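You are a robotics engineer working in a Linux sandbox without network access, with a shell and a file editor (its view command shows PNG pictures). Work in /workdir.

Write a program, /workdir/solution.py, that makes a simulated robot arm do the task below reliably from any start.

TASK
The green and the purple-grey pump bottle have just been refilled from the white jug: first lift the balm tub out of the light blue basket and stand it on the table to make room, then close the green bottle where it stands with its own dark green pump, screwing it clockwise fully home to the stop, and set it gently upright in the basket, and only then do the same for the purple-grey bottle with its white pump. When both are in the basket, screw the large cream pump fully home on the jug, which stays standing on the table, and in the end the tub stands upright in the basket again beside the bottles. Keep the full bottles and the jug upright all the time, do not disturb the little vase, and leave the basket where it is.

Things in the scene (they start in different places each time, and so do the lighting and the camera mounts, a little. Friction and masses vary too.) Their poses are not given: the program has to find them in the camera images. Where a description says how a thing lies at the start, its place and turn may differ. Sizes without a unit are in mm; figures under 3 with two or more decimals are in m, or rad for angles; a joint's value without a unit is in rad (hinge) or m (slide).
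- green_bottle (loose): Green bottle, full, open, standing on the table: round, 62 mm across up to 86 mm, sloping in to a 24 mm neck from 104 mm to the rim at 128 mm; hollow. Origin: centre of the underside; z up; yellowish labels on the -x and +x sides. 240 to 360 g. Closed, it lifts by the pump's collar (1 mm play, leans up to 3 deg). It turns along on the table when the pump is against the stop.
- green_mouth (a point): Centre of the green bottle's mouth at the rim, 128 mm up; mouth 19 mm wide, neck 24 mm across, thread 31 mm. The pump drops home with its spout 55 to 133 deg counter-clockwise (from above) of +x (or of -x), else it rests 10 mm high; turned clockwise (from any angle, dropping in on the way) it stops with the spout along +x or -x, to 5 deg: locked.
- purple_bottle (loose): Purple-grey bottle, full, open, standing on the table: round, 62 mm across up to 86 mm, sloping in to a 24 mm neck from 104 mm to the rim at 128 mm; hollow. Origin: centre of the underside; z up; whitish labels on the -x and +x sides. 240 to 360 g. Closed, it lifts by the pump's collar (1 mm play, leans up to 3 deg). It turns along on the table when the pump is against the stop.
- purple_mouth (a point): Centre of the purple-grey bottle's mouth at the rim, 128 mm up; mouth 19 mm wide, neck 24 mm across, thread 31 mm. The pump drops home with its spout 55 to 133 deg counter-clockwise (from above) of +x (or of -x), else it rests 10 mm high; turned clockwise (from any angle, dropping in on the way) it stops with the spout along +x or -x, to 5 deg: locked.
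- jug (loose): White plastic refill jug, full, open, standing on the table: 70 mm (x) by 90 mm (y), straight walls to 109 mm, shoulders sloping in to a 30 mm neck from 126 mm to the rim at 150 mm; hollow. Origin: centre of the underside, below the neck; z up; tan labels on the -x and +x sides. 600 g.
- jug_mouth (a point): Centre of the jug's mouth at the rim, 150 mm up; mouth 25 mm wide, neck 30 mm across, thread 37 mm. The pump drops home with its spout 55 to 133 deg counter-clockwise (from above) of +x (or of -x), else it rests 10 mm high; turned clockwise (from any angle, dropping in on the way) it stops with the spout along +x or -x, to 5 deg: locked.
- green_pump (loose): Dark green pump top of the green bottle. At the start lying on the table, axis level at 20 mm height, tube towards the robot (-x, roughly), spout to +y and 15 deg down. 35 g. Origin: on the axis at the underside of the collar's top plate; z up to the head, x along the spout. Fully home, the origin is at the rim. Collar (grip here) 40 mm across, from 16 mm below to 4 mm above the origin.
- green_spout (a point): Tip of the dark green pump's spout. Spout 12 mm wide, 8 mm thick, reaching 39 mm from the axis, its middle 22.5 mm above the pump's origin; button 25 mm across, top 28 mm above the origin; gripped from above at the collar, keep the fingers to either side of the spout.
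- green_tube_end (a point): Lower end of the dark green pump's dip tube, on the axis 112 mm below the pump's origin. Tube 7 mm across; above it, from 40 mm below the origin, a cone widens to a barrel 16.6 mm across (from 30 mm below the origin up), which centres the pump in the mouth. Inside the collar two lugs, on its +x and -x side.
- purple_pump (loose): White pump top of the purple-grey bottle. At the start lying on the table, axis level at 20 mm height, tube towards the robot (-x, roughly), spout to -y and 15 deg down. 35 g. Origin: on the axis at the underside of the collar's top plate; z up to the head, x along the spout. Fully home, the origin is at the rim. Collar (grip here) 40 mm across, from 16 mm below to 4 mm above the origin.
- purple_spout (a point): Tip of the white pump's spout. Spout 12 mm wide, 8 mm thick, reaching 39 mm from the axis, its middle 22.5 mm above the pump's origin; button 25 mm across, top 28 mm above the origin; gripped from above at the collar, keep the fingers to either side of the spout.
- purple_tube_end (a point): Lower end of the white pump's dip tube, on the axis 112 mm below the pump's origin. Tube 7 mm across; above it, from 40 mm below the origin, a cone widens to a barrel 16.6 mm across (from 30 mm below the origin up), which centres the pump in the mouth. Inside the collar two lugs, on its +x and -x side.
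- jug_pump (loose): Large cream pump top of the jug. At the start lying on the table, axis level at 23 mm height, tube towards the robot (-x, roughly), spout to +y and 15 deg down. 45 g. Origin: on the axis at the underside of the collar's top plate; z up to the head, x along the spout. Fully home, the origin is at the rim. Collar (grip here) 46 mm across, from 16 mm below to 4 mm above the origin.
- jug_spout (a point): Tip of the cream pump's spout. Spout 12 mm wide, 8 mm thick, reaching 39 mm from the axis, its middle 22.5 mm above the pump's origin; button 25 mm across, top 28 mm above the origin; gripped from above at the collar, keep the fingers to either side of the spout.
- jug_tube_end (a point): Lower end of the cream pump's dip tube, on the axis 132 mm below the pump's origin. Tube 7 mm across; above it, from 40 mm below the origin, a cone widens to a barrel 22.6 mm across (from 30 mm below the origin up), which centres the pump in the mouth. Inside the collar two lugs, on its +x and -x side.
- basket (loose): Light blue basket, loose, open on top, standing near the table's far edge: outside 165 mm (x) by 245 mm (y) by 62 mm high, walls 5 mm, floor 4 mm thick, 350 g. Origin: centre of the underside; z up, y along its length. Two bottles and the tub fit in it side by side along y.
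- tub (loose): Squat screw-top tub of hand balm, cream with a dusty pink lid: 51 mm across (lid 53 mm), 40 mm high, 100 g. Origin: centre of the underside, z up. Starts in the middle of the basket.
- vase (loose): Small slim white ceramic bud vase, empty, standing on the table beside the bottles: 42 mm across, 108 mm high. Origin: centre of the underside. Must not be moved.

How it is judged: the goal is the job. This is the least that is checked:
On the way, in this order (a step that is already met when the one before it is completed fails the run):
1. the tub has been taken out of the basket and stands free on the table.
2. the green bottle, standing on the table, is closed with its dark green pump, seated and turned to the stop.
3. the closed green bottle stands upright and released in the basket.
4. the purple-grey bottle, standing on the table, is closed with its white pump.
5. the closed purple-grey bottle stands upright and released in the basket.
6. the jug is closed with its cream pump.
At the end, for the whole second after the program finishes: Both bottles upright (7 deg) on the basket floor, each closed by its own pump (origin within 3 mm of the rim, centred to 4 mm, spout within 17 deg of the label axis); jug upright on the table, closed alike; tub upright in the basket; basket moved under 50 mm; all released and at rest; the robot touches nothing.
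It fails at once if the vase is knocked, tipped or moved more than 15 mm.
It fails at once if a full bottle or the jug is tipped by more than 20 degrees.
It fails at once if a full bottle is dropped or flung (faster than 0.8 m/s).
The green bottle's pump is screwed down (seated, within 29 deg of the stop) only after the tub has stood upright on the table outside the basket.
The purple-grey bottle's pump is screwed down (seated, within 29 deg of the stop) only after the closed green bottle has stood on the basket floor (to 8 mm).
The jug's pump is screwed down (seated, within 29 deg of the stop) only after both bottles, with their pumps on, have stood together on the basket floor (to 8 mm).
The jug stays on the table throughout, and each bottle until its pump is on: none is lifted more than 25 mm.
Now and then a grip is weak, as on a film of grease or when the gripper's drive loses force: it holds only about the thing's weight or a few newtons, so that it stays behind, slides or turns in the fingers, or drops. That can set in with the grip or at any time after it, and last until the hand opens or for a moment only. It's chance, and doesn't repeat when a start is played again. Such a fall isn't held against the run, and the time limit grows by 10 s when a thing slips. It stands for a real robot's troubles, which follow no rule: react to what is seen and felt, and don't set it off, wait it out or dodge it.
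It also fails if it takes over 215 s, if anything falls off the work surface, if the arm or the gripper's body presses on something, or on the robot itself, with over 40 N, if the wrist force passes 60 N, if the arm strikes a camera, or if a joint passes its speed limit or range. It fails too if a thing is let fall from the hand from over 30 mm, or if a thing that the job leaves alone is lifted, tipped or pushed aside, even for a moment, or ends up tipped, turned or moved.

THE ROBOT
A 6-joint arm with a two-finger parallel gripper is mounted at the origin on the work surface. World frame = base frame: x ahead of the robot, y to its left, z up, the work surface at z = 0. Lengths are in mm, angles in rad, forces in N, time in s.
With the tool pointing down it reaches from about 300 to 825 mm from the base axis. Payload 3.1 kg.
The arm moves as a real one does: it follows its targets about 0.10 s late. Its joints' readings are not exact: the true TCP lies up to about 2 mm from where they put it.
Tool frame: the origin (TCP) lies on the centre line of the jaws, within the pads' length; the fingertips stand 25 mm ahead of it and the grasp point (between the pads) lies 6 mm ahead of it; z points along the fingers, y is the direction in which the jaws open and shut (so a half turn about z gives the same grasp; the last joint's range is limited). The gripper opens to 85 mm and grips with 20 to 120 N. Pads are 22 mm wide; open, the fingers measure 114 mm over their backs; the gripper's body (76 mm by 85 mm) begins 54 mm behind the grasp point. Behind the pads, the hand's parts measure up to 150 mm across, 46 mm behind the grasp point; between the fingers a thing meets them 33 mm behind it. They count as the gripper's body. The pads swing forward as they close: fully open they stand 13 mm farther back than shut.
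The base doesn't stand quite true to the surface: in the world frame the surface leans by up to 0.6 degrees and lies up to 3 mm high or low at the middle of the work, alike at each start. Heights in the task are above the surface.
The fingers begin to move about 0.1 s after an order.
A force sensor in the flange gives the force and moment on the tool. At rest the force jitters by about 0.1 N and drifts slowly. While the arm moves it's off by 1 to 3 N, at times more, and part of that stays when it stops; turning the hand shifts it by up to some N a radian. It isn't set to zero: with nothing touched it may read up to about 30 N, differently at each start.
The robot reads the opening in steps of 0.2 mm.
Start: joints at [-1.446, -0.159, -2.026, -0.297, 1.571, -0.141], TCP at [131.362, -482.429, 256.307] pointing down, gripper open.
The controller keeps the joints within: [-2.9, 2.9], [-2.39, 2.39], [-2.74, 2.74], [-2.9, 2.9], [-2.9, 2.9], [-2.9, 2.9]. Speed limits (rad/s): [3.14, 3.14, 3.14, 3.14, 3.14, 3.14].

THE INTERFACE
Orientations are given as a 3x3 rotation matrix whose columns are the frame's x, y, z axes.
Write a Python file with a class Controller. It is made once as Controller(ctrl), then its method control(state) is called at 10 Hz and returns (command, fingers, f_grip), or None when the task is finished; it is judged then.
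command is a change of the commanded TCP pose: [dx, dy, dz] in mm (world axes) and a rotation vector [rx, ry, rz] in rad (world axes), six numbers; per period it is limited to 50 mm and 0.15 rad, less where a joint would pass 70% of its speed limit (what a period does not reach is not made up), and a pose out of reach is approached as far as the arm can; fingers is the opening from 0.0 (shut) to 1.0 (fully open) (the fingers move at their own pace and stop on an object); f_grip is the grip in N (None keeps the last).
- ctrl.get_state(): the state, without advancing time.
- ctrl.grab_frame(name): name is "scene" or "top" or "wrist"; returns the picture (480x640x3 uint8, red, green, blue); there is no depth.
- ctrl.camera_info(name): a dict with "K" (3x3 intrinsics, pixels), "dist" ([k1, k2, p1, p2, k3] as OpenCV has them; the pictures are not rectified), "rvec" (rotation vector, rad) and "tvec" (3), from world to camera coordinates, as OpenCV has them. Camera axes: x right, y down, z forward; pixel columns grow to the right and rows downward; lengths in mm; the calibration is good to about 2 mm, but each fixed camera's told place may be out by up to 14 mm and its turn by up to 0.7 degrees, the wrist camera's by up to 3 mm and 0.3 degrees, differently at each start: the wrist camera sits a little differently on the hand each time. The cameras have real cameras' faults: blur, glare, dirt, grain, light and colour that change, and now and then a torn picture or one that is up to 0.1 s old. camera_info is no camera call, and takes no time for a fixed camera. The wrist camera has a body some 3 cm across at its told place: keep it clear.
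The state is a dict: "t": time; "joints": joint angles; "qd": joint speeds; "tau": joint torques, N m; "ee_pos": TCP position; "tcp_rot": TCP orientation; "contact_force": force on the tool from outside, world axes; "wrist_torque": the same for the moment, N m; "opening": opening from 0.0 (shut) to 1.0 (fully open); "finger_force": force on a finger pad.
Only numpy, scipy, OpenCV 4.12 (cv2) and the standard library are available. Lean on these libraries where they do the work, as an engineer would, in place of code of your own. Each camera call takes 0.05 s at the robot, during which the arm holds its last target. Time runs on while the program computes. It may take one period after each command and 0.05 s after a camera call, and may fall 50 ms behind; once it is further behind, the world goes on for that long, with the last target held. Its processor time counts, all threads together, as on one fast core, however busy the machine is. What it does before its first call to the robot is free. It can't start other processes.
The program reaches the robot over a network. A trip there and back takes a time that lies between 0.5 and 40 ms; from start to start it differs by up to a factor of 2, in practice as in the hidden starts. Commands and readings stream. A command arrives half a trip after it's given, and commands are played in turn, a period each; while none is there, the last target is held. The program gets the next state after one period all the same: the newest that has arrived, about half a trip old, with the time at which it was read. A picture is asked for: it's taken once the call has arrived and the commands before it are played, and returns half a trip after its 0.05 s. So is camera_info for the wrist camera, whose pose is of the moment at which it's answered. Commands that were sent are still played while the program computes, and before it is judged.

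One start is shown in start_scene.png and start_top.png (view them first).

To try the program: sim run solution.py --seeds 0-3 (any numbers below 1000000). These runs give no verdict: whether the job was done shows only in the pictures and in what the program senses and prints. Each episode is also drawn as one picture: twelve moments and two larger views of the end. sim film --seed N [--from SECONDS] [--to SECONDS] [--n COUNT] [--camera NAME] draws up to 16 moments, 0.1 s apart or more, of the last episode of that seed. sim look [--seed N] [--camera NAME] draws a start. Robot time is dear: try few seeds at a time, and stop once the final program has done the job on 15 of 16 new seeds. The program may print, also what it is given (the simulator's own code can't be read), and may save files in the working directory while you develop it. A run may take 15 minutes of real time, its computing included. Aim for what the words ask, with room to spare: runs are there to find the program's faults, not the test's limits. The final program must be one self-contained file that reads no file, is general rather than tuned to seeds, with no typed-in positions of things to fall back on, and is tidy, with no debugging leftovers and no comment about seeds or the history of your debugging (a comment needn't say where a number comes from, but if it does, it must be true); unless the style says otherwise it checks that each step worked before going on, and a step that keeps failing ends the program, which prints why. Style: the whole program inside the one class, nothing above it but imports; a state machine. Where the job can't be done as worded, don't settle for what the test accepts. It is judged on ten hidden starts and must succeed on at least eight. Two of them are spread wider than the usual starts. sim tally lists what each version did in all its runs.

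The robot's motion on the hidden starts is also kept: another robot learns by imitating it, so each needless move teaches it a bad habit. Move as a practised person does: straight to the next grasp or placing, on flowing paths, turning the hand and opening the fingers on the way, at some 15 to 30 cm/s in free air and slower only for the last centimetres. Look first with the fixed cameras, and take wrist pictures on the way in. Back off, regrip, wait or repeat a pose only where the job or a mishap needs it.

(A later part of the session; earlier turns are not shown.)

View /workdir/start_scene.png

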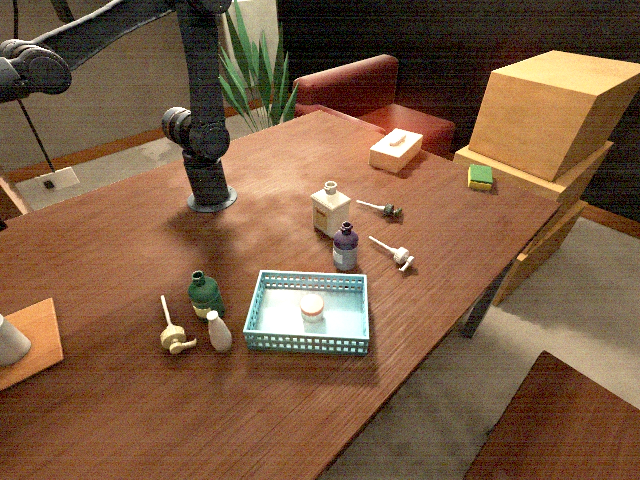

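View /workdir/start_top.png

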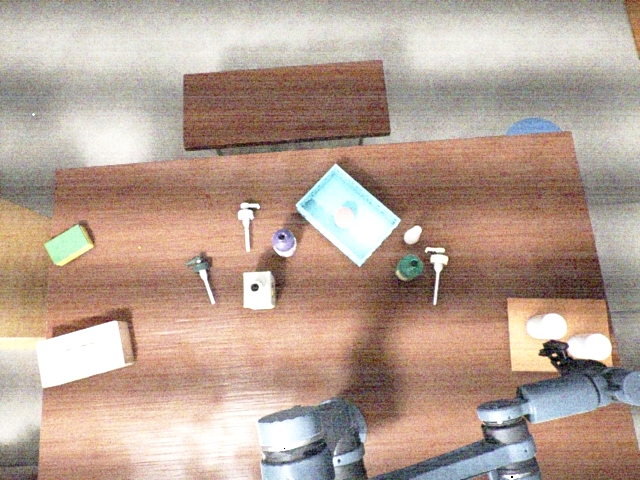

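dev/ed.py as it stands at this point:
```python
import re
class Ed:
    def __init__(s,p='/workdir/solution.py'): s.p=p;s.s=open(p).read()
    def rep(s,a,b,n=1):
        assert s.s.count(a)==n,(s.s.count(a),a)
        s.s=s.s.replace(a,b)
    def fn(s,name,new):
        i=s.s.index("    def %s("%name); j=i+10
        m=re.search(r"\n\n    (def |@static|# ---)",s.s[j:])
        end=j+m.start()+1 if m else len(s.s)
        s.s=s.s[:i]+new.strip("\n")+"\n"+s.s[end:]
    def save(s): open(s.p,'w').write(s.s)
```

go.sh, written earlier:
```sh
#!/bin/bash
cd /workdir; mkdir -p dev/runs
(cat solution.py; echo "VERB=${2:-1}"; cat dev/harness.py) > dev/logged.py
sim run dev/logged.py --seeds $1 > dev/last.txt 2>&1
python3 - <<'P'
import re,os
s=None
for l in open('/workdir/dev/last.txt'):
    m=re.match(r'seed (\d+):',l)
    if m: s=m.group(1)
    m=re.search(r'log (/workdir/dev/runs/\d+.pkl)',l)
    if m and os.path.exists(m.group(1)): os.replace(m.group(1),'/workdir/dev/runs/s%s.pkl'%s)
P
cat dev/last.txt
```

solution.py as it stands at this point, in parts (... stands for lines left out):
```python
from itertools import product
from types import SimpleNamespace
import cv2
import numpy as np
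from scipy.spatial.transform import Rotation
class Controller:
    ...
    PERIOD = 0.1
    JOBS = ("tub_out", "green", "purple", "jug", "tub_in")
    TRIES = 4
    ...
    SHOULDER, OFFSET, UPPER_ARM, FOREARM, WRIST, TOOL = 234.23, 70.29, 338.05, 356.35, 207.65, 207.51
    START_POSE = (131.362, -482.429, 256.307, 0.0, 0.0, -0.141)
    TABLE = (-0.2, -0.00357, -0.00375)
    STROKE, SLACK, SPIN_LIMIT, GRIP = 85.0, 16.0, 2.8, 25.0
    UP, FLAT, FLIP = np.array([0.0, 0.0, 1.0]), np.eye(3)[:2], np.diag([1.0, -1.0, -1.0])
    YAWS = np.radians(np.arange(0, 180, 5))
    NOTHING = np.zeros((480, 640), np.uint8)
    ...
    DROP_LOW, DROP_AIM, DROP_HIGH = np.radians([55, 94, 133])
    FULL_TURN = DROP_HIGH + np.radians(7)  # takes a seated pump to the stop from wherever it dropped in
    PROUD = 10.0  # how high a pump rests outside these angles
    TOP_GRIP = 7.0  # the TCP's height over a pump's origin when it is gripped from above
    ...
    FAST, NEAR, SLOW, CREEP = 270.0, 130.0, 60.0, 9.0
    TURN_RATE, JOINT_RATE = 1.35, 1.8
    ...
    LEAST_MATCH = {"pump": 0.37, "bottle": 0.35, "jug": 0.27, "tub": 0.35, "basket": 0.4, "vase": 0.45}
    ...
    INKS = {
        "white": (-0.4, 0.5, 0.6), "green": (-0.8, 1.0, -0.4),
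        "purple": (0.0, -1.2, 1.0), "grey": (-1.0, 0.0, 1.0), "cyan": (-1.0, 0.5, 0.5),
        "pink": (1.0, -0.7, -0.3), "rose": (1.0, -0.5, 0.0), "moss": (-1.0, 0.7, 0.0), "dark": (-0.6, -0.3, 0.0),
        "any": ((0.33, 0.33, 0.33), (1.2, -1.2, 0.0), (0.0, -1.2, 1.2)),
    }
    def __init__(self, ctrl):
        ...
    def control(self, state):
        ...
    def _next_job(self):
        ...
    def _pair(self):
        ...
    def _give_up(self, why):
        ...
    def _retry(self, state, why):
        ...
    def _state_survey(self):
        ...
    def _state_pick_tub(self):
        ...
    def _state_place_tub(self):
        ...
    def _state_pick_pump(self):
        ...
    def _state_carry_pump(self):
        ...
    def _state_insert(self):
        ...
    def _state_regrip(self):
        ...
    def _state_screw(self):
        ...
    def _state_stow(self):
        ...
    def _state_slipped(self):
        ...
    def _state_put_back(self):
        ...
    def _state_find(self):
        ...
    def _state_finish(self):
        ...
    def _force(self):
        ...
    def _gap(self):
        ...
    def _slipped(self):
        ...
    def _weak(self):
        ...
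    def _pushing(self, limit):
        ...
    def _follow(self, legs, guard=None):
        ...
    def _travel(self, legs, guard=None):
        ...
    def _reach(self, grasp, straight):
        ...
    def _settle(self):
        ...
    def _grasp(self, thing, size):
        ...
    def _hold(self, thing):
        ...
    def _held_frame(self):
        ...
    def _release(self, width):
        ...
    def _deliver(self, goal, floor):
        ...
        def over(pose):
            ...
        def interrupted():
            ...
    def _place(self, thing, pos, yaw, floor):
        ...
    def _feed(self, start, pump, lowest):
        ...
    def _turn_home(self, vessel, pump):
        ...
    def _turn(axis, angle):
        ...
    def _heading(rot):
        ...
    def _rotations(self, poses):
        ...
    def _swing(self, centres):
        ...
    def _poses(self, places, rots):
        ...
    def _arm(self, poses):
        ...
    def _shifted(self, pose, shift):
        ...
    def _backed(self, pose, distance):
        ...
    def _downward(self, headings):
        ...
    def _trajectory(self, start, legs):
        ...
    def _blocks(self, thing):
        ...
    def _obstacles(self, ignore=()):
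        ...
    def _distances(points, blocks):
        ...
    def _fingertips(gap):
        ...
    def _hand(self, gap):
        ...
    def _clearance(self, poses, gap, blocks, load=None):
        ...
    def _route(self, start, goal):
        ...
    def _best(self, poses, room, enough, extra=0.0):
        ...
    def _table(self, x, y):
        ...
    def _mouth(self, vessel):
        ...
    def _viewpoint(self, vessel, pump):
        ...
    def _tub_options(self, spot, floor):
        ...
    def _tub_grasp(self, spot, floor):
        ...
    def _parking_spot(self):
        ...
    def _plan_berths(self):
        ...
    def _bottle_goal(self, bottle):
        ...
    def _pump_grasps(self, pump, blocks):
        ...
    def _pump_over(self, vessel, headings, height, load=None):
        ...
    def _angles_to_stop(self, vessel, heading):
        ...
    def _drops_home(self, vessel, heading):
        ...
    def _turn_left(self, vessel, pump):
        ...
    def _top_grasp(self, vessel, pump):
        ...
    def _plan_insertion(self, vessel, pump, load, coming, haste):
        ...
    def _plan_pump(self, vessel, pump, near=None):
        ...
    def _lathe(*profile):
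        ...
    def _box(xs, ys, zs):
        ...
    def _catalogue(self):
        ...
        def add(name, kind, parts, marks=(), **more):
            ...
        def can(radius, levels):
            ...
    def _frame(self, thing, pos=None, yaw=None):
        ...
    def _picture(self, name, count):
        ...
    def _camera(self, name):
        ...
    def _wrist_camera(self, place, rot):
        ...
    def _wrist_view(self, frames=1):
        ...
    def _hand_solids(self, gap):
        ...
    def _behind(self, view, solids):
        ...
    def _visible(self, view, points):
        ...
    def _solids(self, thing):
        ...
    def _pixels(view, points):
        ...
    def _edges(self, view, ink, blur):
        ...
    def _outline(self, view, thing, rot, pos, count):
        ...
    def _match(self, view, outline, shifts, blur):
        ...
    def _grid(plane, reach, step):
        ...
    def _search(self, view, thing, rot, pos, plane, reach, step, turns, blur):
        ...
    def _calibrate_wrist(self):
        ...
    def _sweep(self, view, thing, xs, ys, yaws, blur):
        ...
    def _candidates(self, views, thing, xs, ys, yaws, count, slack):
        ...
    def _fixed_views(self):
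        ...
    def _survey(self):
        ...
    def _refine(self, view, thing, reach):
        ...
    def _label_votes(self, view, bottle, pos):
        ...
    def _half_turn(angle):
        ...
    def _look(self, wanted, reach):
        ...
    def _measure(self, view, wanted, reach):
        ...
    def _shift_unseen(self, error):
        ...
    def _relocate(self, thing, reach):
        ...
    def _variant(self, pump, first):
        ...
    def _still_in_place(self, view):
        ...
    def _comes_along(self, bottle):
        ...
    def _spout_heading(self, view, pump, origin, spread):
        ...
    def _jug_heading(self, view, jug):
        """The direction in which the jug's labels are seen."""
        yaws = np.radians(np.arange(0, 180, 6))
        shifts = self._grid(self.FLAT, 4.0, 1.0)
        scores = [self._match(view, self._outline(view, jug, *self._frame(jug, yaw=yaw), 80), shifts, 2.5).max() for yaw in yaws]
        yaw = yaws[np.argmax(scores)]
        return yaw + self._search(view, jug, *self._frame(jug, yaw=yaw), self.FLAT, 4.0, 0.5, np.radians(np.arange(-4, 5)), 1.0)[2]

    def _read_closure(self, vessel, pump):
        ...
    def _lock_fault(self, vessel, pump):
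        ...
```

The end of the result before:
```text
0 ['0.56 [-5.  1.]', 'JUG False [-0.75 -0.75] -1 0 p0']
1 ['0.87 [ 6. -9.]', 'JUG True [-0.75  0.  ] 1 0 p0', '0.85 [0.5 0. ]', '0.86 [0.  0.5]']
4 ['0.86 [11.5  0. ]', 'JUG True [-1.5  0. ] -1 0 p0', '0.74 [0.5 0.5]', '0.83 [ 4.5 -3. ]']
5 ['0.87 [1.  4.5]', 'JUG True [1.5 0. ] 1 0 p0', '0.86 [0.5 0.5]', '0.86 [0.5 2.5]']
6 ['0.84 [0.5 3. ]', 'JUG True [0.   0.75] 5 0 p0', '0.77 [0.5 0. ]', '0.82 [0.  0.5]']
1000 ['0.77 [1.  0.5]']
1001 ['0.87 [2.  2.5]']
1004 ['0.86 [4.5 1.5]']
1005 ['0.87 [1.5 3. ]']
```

```bash
cd /workdir/dev; python3 - <<'E'
from ed import Ed
e=Ed()
e.rep('''"""The direction in which the jug's labels are seen."""''','''"""The direction in which the jug's labels are seen; in doubt, one near the believed direction."""''')
e.rep("yaw = yaws[np.argmax(scores)]\n","yaw = yaws[np.argmax(scores + 0.08 * (np.abs(self._half_turn(yaws - jug.yaw)) < 0.3))]\n")
e.save()
E
cd ..; time dev/go.sh 100-105
```

```text
seed 100: ran (59.99 s, 1.97 s of it while the program computed)
  peaks (forces smoothed over 0.04 s; joint_speed as a share of its limit): {'wrist_N': 8.11, 'joint_speed': 0.52}
  printed:
    log /workdir/dev/runs/1799224175515601520.pkl
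    0.0 survey
    2.6 pick_tub
    7.9 place_tub
        plan tilt 28 head 0 room 39.0 cost 3.3
    11.1 pick_pump
        plan tilt 28 head 0 room 39.0 cost 3.4
    16.7 carry_pump
        hold True 0.39 0.39
    19.9 insert
        drops True [85. 80. 75.]
        feed 7.8
    24.5 regrip
        closure True d=[0.  0.8] proud 10->10 dyaw -0 angle [85. 80.] left 140
    28.6 screw
        lock the green_pump needs more than one turn of the wrist dyaw 0 angle [125. 120.] lead 2.6
    32.5 s, screw: the green_pump needs more than one turn of the wrist; going on with regrip
    32.5 regrip
        closure True d=[-0.8 -0.8] proud 10->10 dyaw 0 angle [125. 120.] left 140
    37.1 screw
        lock the green_pump needs more than one turn of the wrist dyaw -0 angle [-14. -19.] lead 0.5
    41.0 s, screw: the green_pump needs more than one turn of the wrist; going on with regrip
    41.0 regrip
        closure True d=[-0.8 -0.8] proud 10->10 dyaw -0 angle [-14. -19.] left 140
    45.8 screw
        lock the green_pump needs more than one turn of the wrist dyaw -0 angle [26. 21.] lead 1.1
    49.7 s, screw: the green_pump needs more than one turn of the wrist; going on with regrip
    49.7 regrip
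        closure True d=[0. 0.] proud 10->10 dyaw -0 angle [26. 21.] left 140
    54.6 screw
        lock the green_pump needs more than one turn of the wrist dyaw -0 angle [66. 61.] lead 4.1
    Stopped at 58.5 s in screw: the green_pump needs more than one turn of the wrist; the step has failed 4 times
    58.5 done
    END 58.5 jobs left ['green', 'purple', 'jug', 'tub_in']
seed 101: ran (85.88 s, 2.76 s of it while the program computed)
  peaks (forces smoothed over 0.04 s; joint_speed as a share of its limit): {'wrist_N': 13.65, 'joint_speed': 0.53}
  printed:
    log /workdir/dev/runs/1799224175614832173.pkl
    0.0 survey
    2.9 pick_tub
    7.7 place_tub
        plan tilt 36 head 216 room 36.0 cost 2.8
    10.9 pick_pump
        plan tilt 36 head 216 room 36.0 cost 2.9
    15.6 carry_pump
        hold True 0.35 0.35
    18.3 insert
        drops True [96. 91.]
        feed 2.0
    23.0 regrip
        closure True d=[-1.5 -2.2] proud 0->0 dyaw 0 angle [96. 91.] left 140
    27.0 screw
        lock None dyaw -0 angle [1.] lead 0.0
    29.4 stow
        along True [0.7  0.48]
        plan tilt 28 head 198 room 18.0 cost 6.3
    33.1 pick_pump
        plan tilt 28 head 198 room 18.0 cost 6.3
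    37.8 carry_pump
        hold True 0.48 0.47
    41.0 insert
        drops False [38.]
        feed 12.0
    45.1 regrip
        closure True d=[0.8 1.5] proud 10->10 dyaw 0 angle [38.] left 140
    49.4 screw
        lock None dyaw 0 angle [4.] lead 0.0
    54.2 stow
        along True [0.76 0.54]
        plan tilt 36 head 348 room 39.0 cost 2.4
    57.4 pick_pump
        plan tilt 36 head 348 room 39.0 cost 2.5
    62.8 carry_pump
        hold True 0.46 0.45
    65.4 insert
        drops True [97.]
        feed 2.0
    70.5 regrip
        closure True d=[-0.8  3. ] proud 0->0 dyaw 0 angle [97.] left 107
    74.1 screw
        lock None dyaw 0 angle [-5.] lead 0.0
    76.4 pick_tub
    79.9 place_tub
    83.0 finish
    Done at 84.3 s
    84.3 done
    END 84.3 jobs left []
seed 102: ran (84.14 s, 1.86 s of it while the program computed)
  peaks (forces smoothed over 0.04 s; joint_speed as a share of its limit): {'wrist_N': 11.08, 'joint_speed': 0.56}
  printed:
    log /workdir/dev/runs/1799224175594632998.pkl
    0.0 survey
    2.2 pick_tub
    7.9 place_tub
        plan tilt 36 head 156 room 16.0 cost 5.1
    11.4 pick_pump
        plan tilt 36 head 156 room 16.0 cost 5.2
    15.1 carry_pump
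        hold True 0.40 0.40
    17.5 insert
        drops False [156. 151. 161.]
        feed 12.0
    21.6 regrip
        closure True d=[ 1.5 -0.8] proud 10->10 dyaw -0 angle [-24.] left 140
    25.3 screw
        lock None dyaw -0 angle [0.] lead 0.0
    29.1 stow
        along True [0.55 0.41]
        plan tilt 36 head 0 room 33.0 cost 5.5
    33.0 pick_pump
        plan tilt 36 head 0 room 33.0 cost 5.5
    36.6 carry_pump
        hold True 0.46 0.46
    40.2 insert
        drops True [120. 115. 110. 105. 100.  95.  90.  85.  80.  75.  70.  65.  60.  55.]
        feed 2.0
    44.7 regrip
        closure True d=[-2.2 -0.8] proud 0->0 dyaw -0 angle [115. 110.  95.  90.  85.  80.  75.] left 140
    48.4 screw
        lock None dyaw 0 angle [0.] lead 0.0
    50.8 stow
        along True [0.54 0.38]
        plan tilt 36 head 336 room 33.0 cost 2.6
    55.5 pick_pump
        plan tilt 36 head 336 room 32.0 cost 2.6
    60.4 carry_pump
        hold True 0.42 0.41
    63.0 insert
        drops True [112.]
        feed 2.0
    67.8 regrip
        closure True d=[0.8 1.5] proud 0->0 dyaw 0 angle [112.] left 122
    71.6 screw
        lock None dyaw 4 angle [1.] lead 0.0
    74.2 pick_tub
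    77.7 place_tub
    81.2 finish
    Done at 82.5 s
    82.5 done
    END 82.5 jobs left []
seed 103: ran (81.83 s, 2.38 s of it while the program computed)
  peaks (forces smoothed over 0.04 s; joint_speed as a share of its limit): {'wrist_N': 8.43, 'joint_speed': 0.54}
  printed:
    log /workdir/dev/runs/1799224175508012138.pkl
    0.0 survey
    2.6 pick_tub
    7.5 place_tub
        plan tilt 28 head 12 room 26.0 cost 5.1
    10.8 pick_pump
        plan tilt 28 head 12 room 26.0 cost 5.1
    14.6 carry_pump
        hold True 0.39 0.39
    16.9 insert
        drops True [132. 127. 122. 117. 112. 107.  92.  87.]
        feed 7.3
    21.6 regrip
        closure True d=[2.2 0.8] proud 10->10 dyaw 4 angle [126. 121.] left 140
    25.6 screw
        lock None dyaw -8 angle [13.] lead 0.3
    29.6 stow
        along True [0.54 0.51]
        plan tilt 36 head 18 room 33.0 cost 4.7
    33.3 pick_pump
        plan tilt 36 head 18 room 33.0 cost 4.8
    37.5 carry_pump
        hold True 0.47 0.46
    40.4 insert
        drops True [103.  98.  93.  88.  83.  78.  73.  68.  63.  58.  53.  48.  43.]
        feed 2.0
    45.1 regrip
        closure True d=[-1.5 -0.8] proud 0->0 dyaw -0 angle [98. 93. 88. 83. 78. 73. 68. 63. 58. 53.] left 140
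    48.7 screw
        lock None dyaw 0 angle [38. -2.] lead 0.0
    51.1 stow
        along True [0.56 0.34]
        plan tilt 36 head 354 room 39.0 cost 2.7
    55.1 pick_pump
        plan tilt 36 head 354 room 39.0 cost 2.8
    59.2 carry_pump
        hold True 0.39 0.39
    61.7 insert
        drops True [101.]
        feed 2.0
    66.4 regrip
        closure True d=[0. 0.] proud 0->0 dyaw 0 angle [102.] left 112
    70.0 screw
        lock None dyaw 0 angle [-2.] lead 0.0
    72.5 pick_tub
    75.9 place_tub
    78.9 finish
    Done at 80.2 s
    80.2 done
    END 80.2 jobs left []
seed 104: ran (89.59 s, 1.35 s of it while the program computed)
  peaks (forces smoothed over 0.04 s; joint_speed as a share of its limit): {'wrist_N': 12.41, 'joint_speed': 0.54}
  printed:
    log /workdir/dev/runs/1799224411875142688.pkl
    0.0 survey
    1.6 pick_tub
    6.8 place_tub
        plan tilt 36 head 162 room 25.0 cost 2.6
    9.9 pick_pump
        plan tilt 36 head 162 room 26.0 cost 2.6
    13.2 carry_pump
        hold True 0.46 0.45
    16.1 insert
        drops True [82. 77. 72.]
        feed 7.9
    20.5 regrip
        closure False d=[-0.8 -0.8] proud 10->10 dyaw 0 angle [77.] left 140
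    24.1 screw
        lock the green_pump is not in line with the label dyaw -0 angle [22.] lead 1.1
    29.1 s, screw: the green_pump is not in line with the label; going on with regrip
    29.1 regrip
        closure True d=[-0.8  1.5] proud 0->0 dyaw 4 angle [26.] left 75
    31.5 screw
        lock None dyaw 0 angle [1.] lead 0.0
    33.0 stow
        along True [0.67 0.48]
        plan tilt 36 head 210 room 17.0 cost 5.0
    36.5 pick_pump
        plan tilt 36 head 210 room 11.0 cost 5.1
    41.5 carry_pump
        hold True 0.46 0.45
    44.2 insert
        drops False [30.]
        feed 12.0
    48.3 regrip
        closure True d=[0.8 2.2] proud 10->10 dyaw -4 angle [26.] left 140
    52.4 screw
        lock None dyaw 0 angle [4.] lead 0.0
    57.2 stow
        along True [0.7  0.58]
        plan tilt 23 head 42 room 10.0 cost 6.8
    60.9 pick_pump
        plan tilt 23 head 42 room 8.0 cost 7.9
    65.4 carry_pump
        hold True 0.45 0.44
    67.6 insert
        drops True [104.]
        feed 2.0
    72.7 regrip
        closure True d=[0.  1.5] proud 0->0 dyaw -0 angle [103.] left 113
    76.8 screw
        lock None dyaw -0 angle [-1.] lead 0.0
    79.2 pick_tub
    83.5 place_tub
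    86.7 finish
    Done at 88.0 s
    88.0 done
    END 88.0 jobs left []
seed 105: ran (96.89 s, 1.18 s of it while the program computed)
  peaks (forces smoothed over 0.04 s; joint_speed as a share of its limit): {'wrist_N': 20.77, 'joint_speed': 0.59}
  printed:
    log /workdir/dev/runs/1799224489257434408.pkl
    0.0 survey
    1.5 pick_tub
    6.4 place_tub
        plan tilt 36 head 24 room 27.0 cost 2.7
    9.5 pick_pump
        plan tilt 36 head 24 room 27.0 cost 2.7
    13.4 carry_pump
        hold True 0.35 0.35
    16.2 insert
        drops True [89. 84. 79. 74. 69.]
        feed 5.0
    20.8 regrip
        closure True d=[-0.8  1.5] proud 0->10 dyaw -4 angle [80. 75. 70.] left 140
    24.5 screw
        lock None dyaw -4 angle [19.] lead 0.8
    27.9 stow
        along True [0.61 0.5 ]
        plan tilt 36 head 66 room 24.0 cost 2.8
    31.3 pick_pump
        plan tilt 36 head 66 room 24.0 cost 2.9
    35.3 carry_pump
        hold True 0.49 0.48
    38.5 insert
        drops True [91. 86.]
        feed 2.0
    43.5 regrip
        closure True d=[-1.5 -3. ] proud 0->0 dyaw -0 angle [91.] left 140
    47.1 screw
        lock None dyaw -0 angle [ 96.   1.  -4. 136.] lead 0.0
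    49.5 stow
        along True [0.64 0.34]
        plan tilt 28 head 348 room 42.0 cost 3.9
    54.3 pick_pump
        plan tilt 28 head 348 room 42.0 cost 4.0
    59.0 carry_pump
        59.1 WEAK True 14.5
        59.5 WEAK False 54.6
        hold True 0.34 0.38
    61.8 insert
        drops True [108.]
        feed 129.2
    63.9 s, insert: the jug_pump stuck 129 mm over the rim; going on with carry_pump
    63.9 carry_pump
        hold False 0.39 0.45
    65.5 s, carry_pump: the jug_pump has moved in the fingers; going on with put_back
    65.5 put_back
        plan tilt 28 head 348 room 42.0 cost 3.9
    70.3 pick_pump
        plan tilt 28 head 348 room 42.0 cost 3.9
    73.3 carry_pump
        hold True 0.35 0.35
    76.0 insert
        drops True [108.]
        feed 2.0
    81.0 regrip
        closure True d=[0. 3.] proud 0->0 dyaw 0 angle [111.] left 121
    84.8 screw
        lock None dyaw 0 angle [-3.] lead 0.0
    87.4 pick_tub
        fit tub 0.36 d=[-0.5  0.5] 0.0
    90.9 place_tub
    94.0 finish
    Done at 95.3 s
    95.3 done
    END 95.3 jobs left []
seed 100 drawn, picture: /workdir/pics/film_56_100.png
seed 101 drawn, picture: /workdir/pics/film_56_101.png
seed 102 drawn, picture: /workdir/pics/film_56_102.png
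seed 103 drawn, picture: /workdir/pics/film_56_103.png
seed 104 drawn, picture: /workdir/pics/film_56_104.png
seed 105 drawn, picture: /workdir/pics/film_56_105.png
6 run

real	10m47.110s
user	0m0.126s
sys	0m0.056s
```

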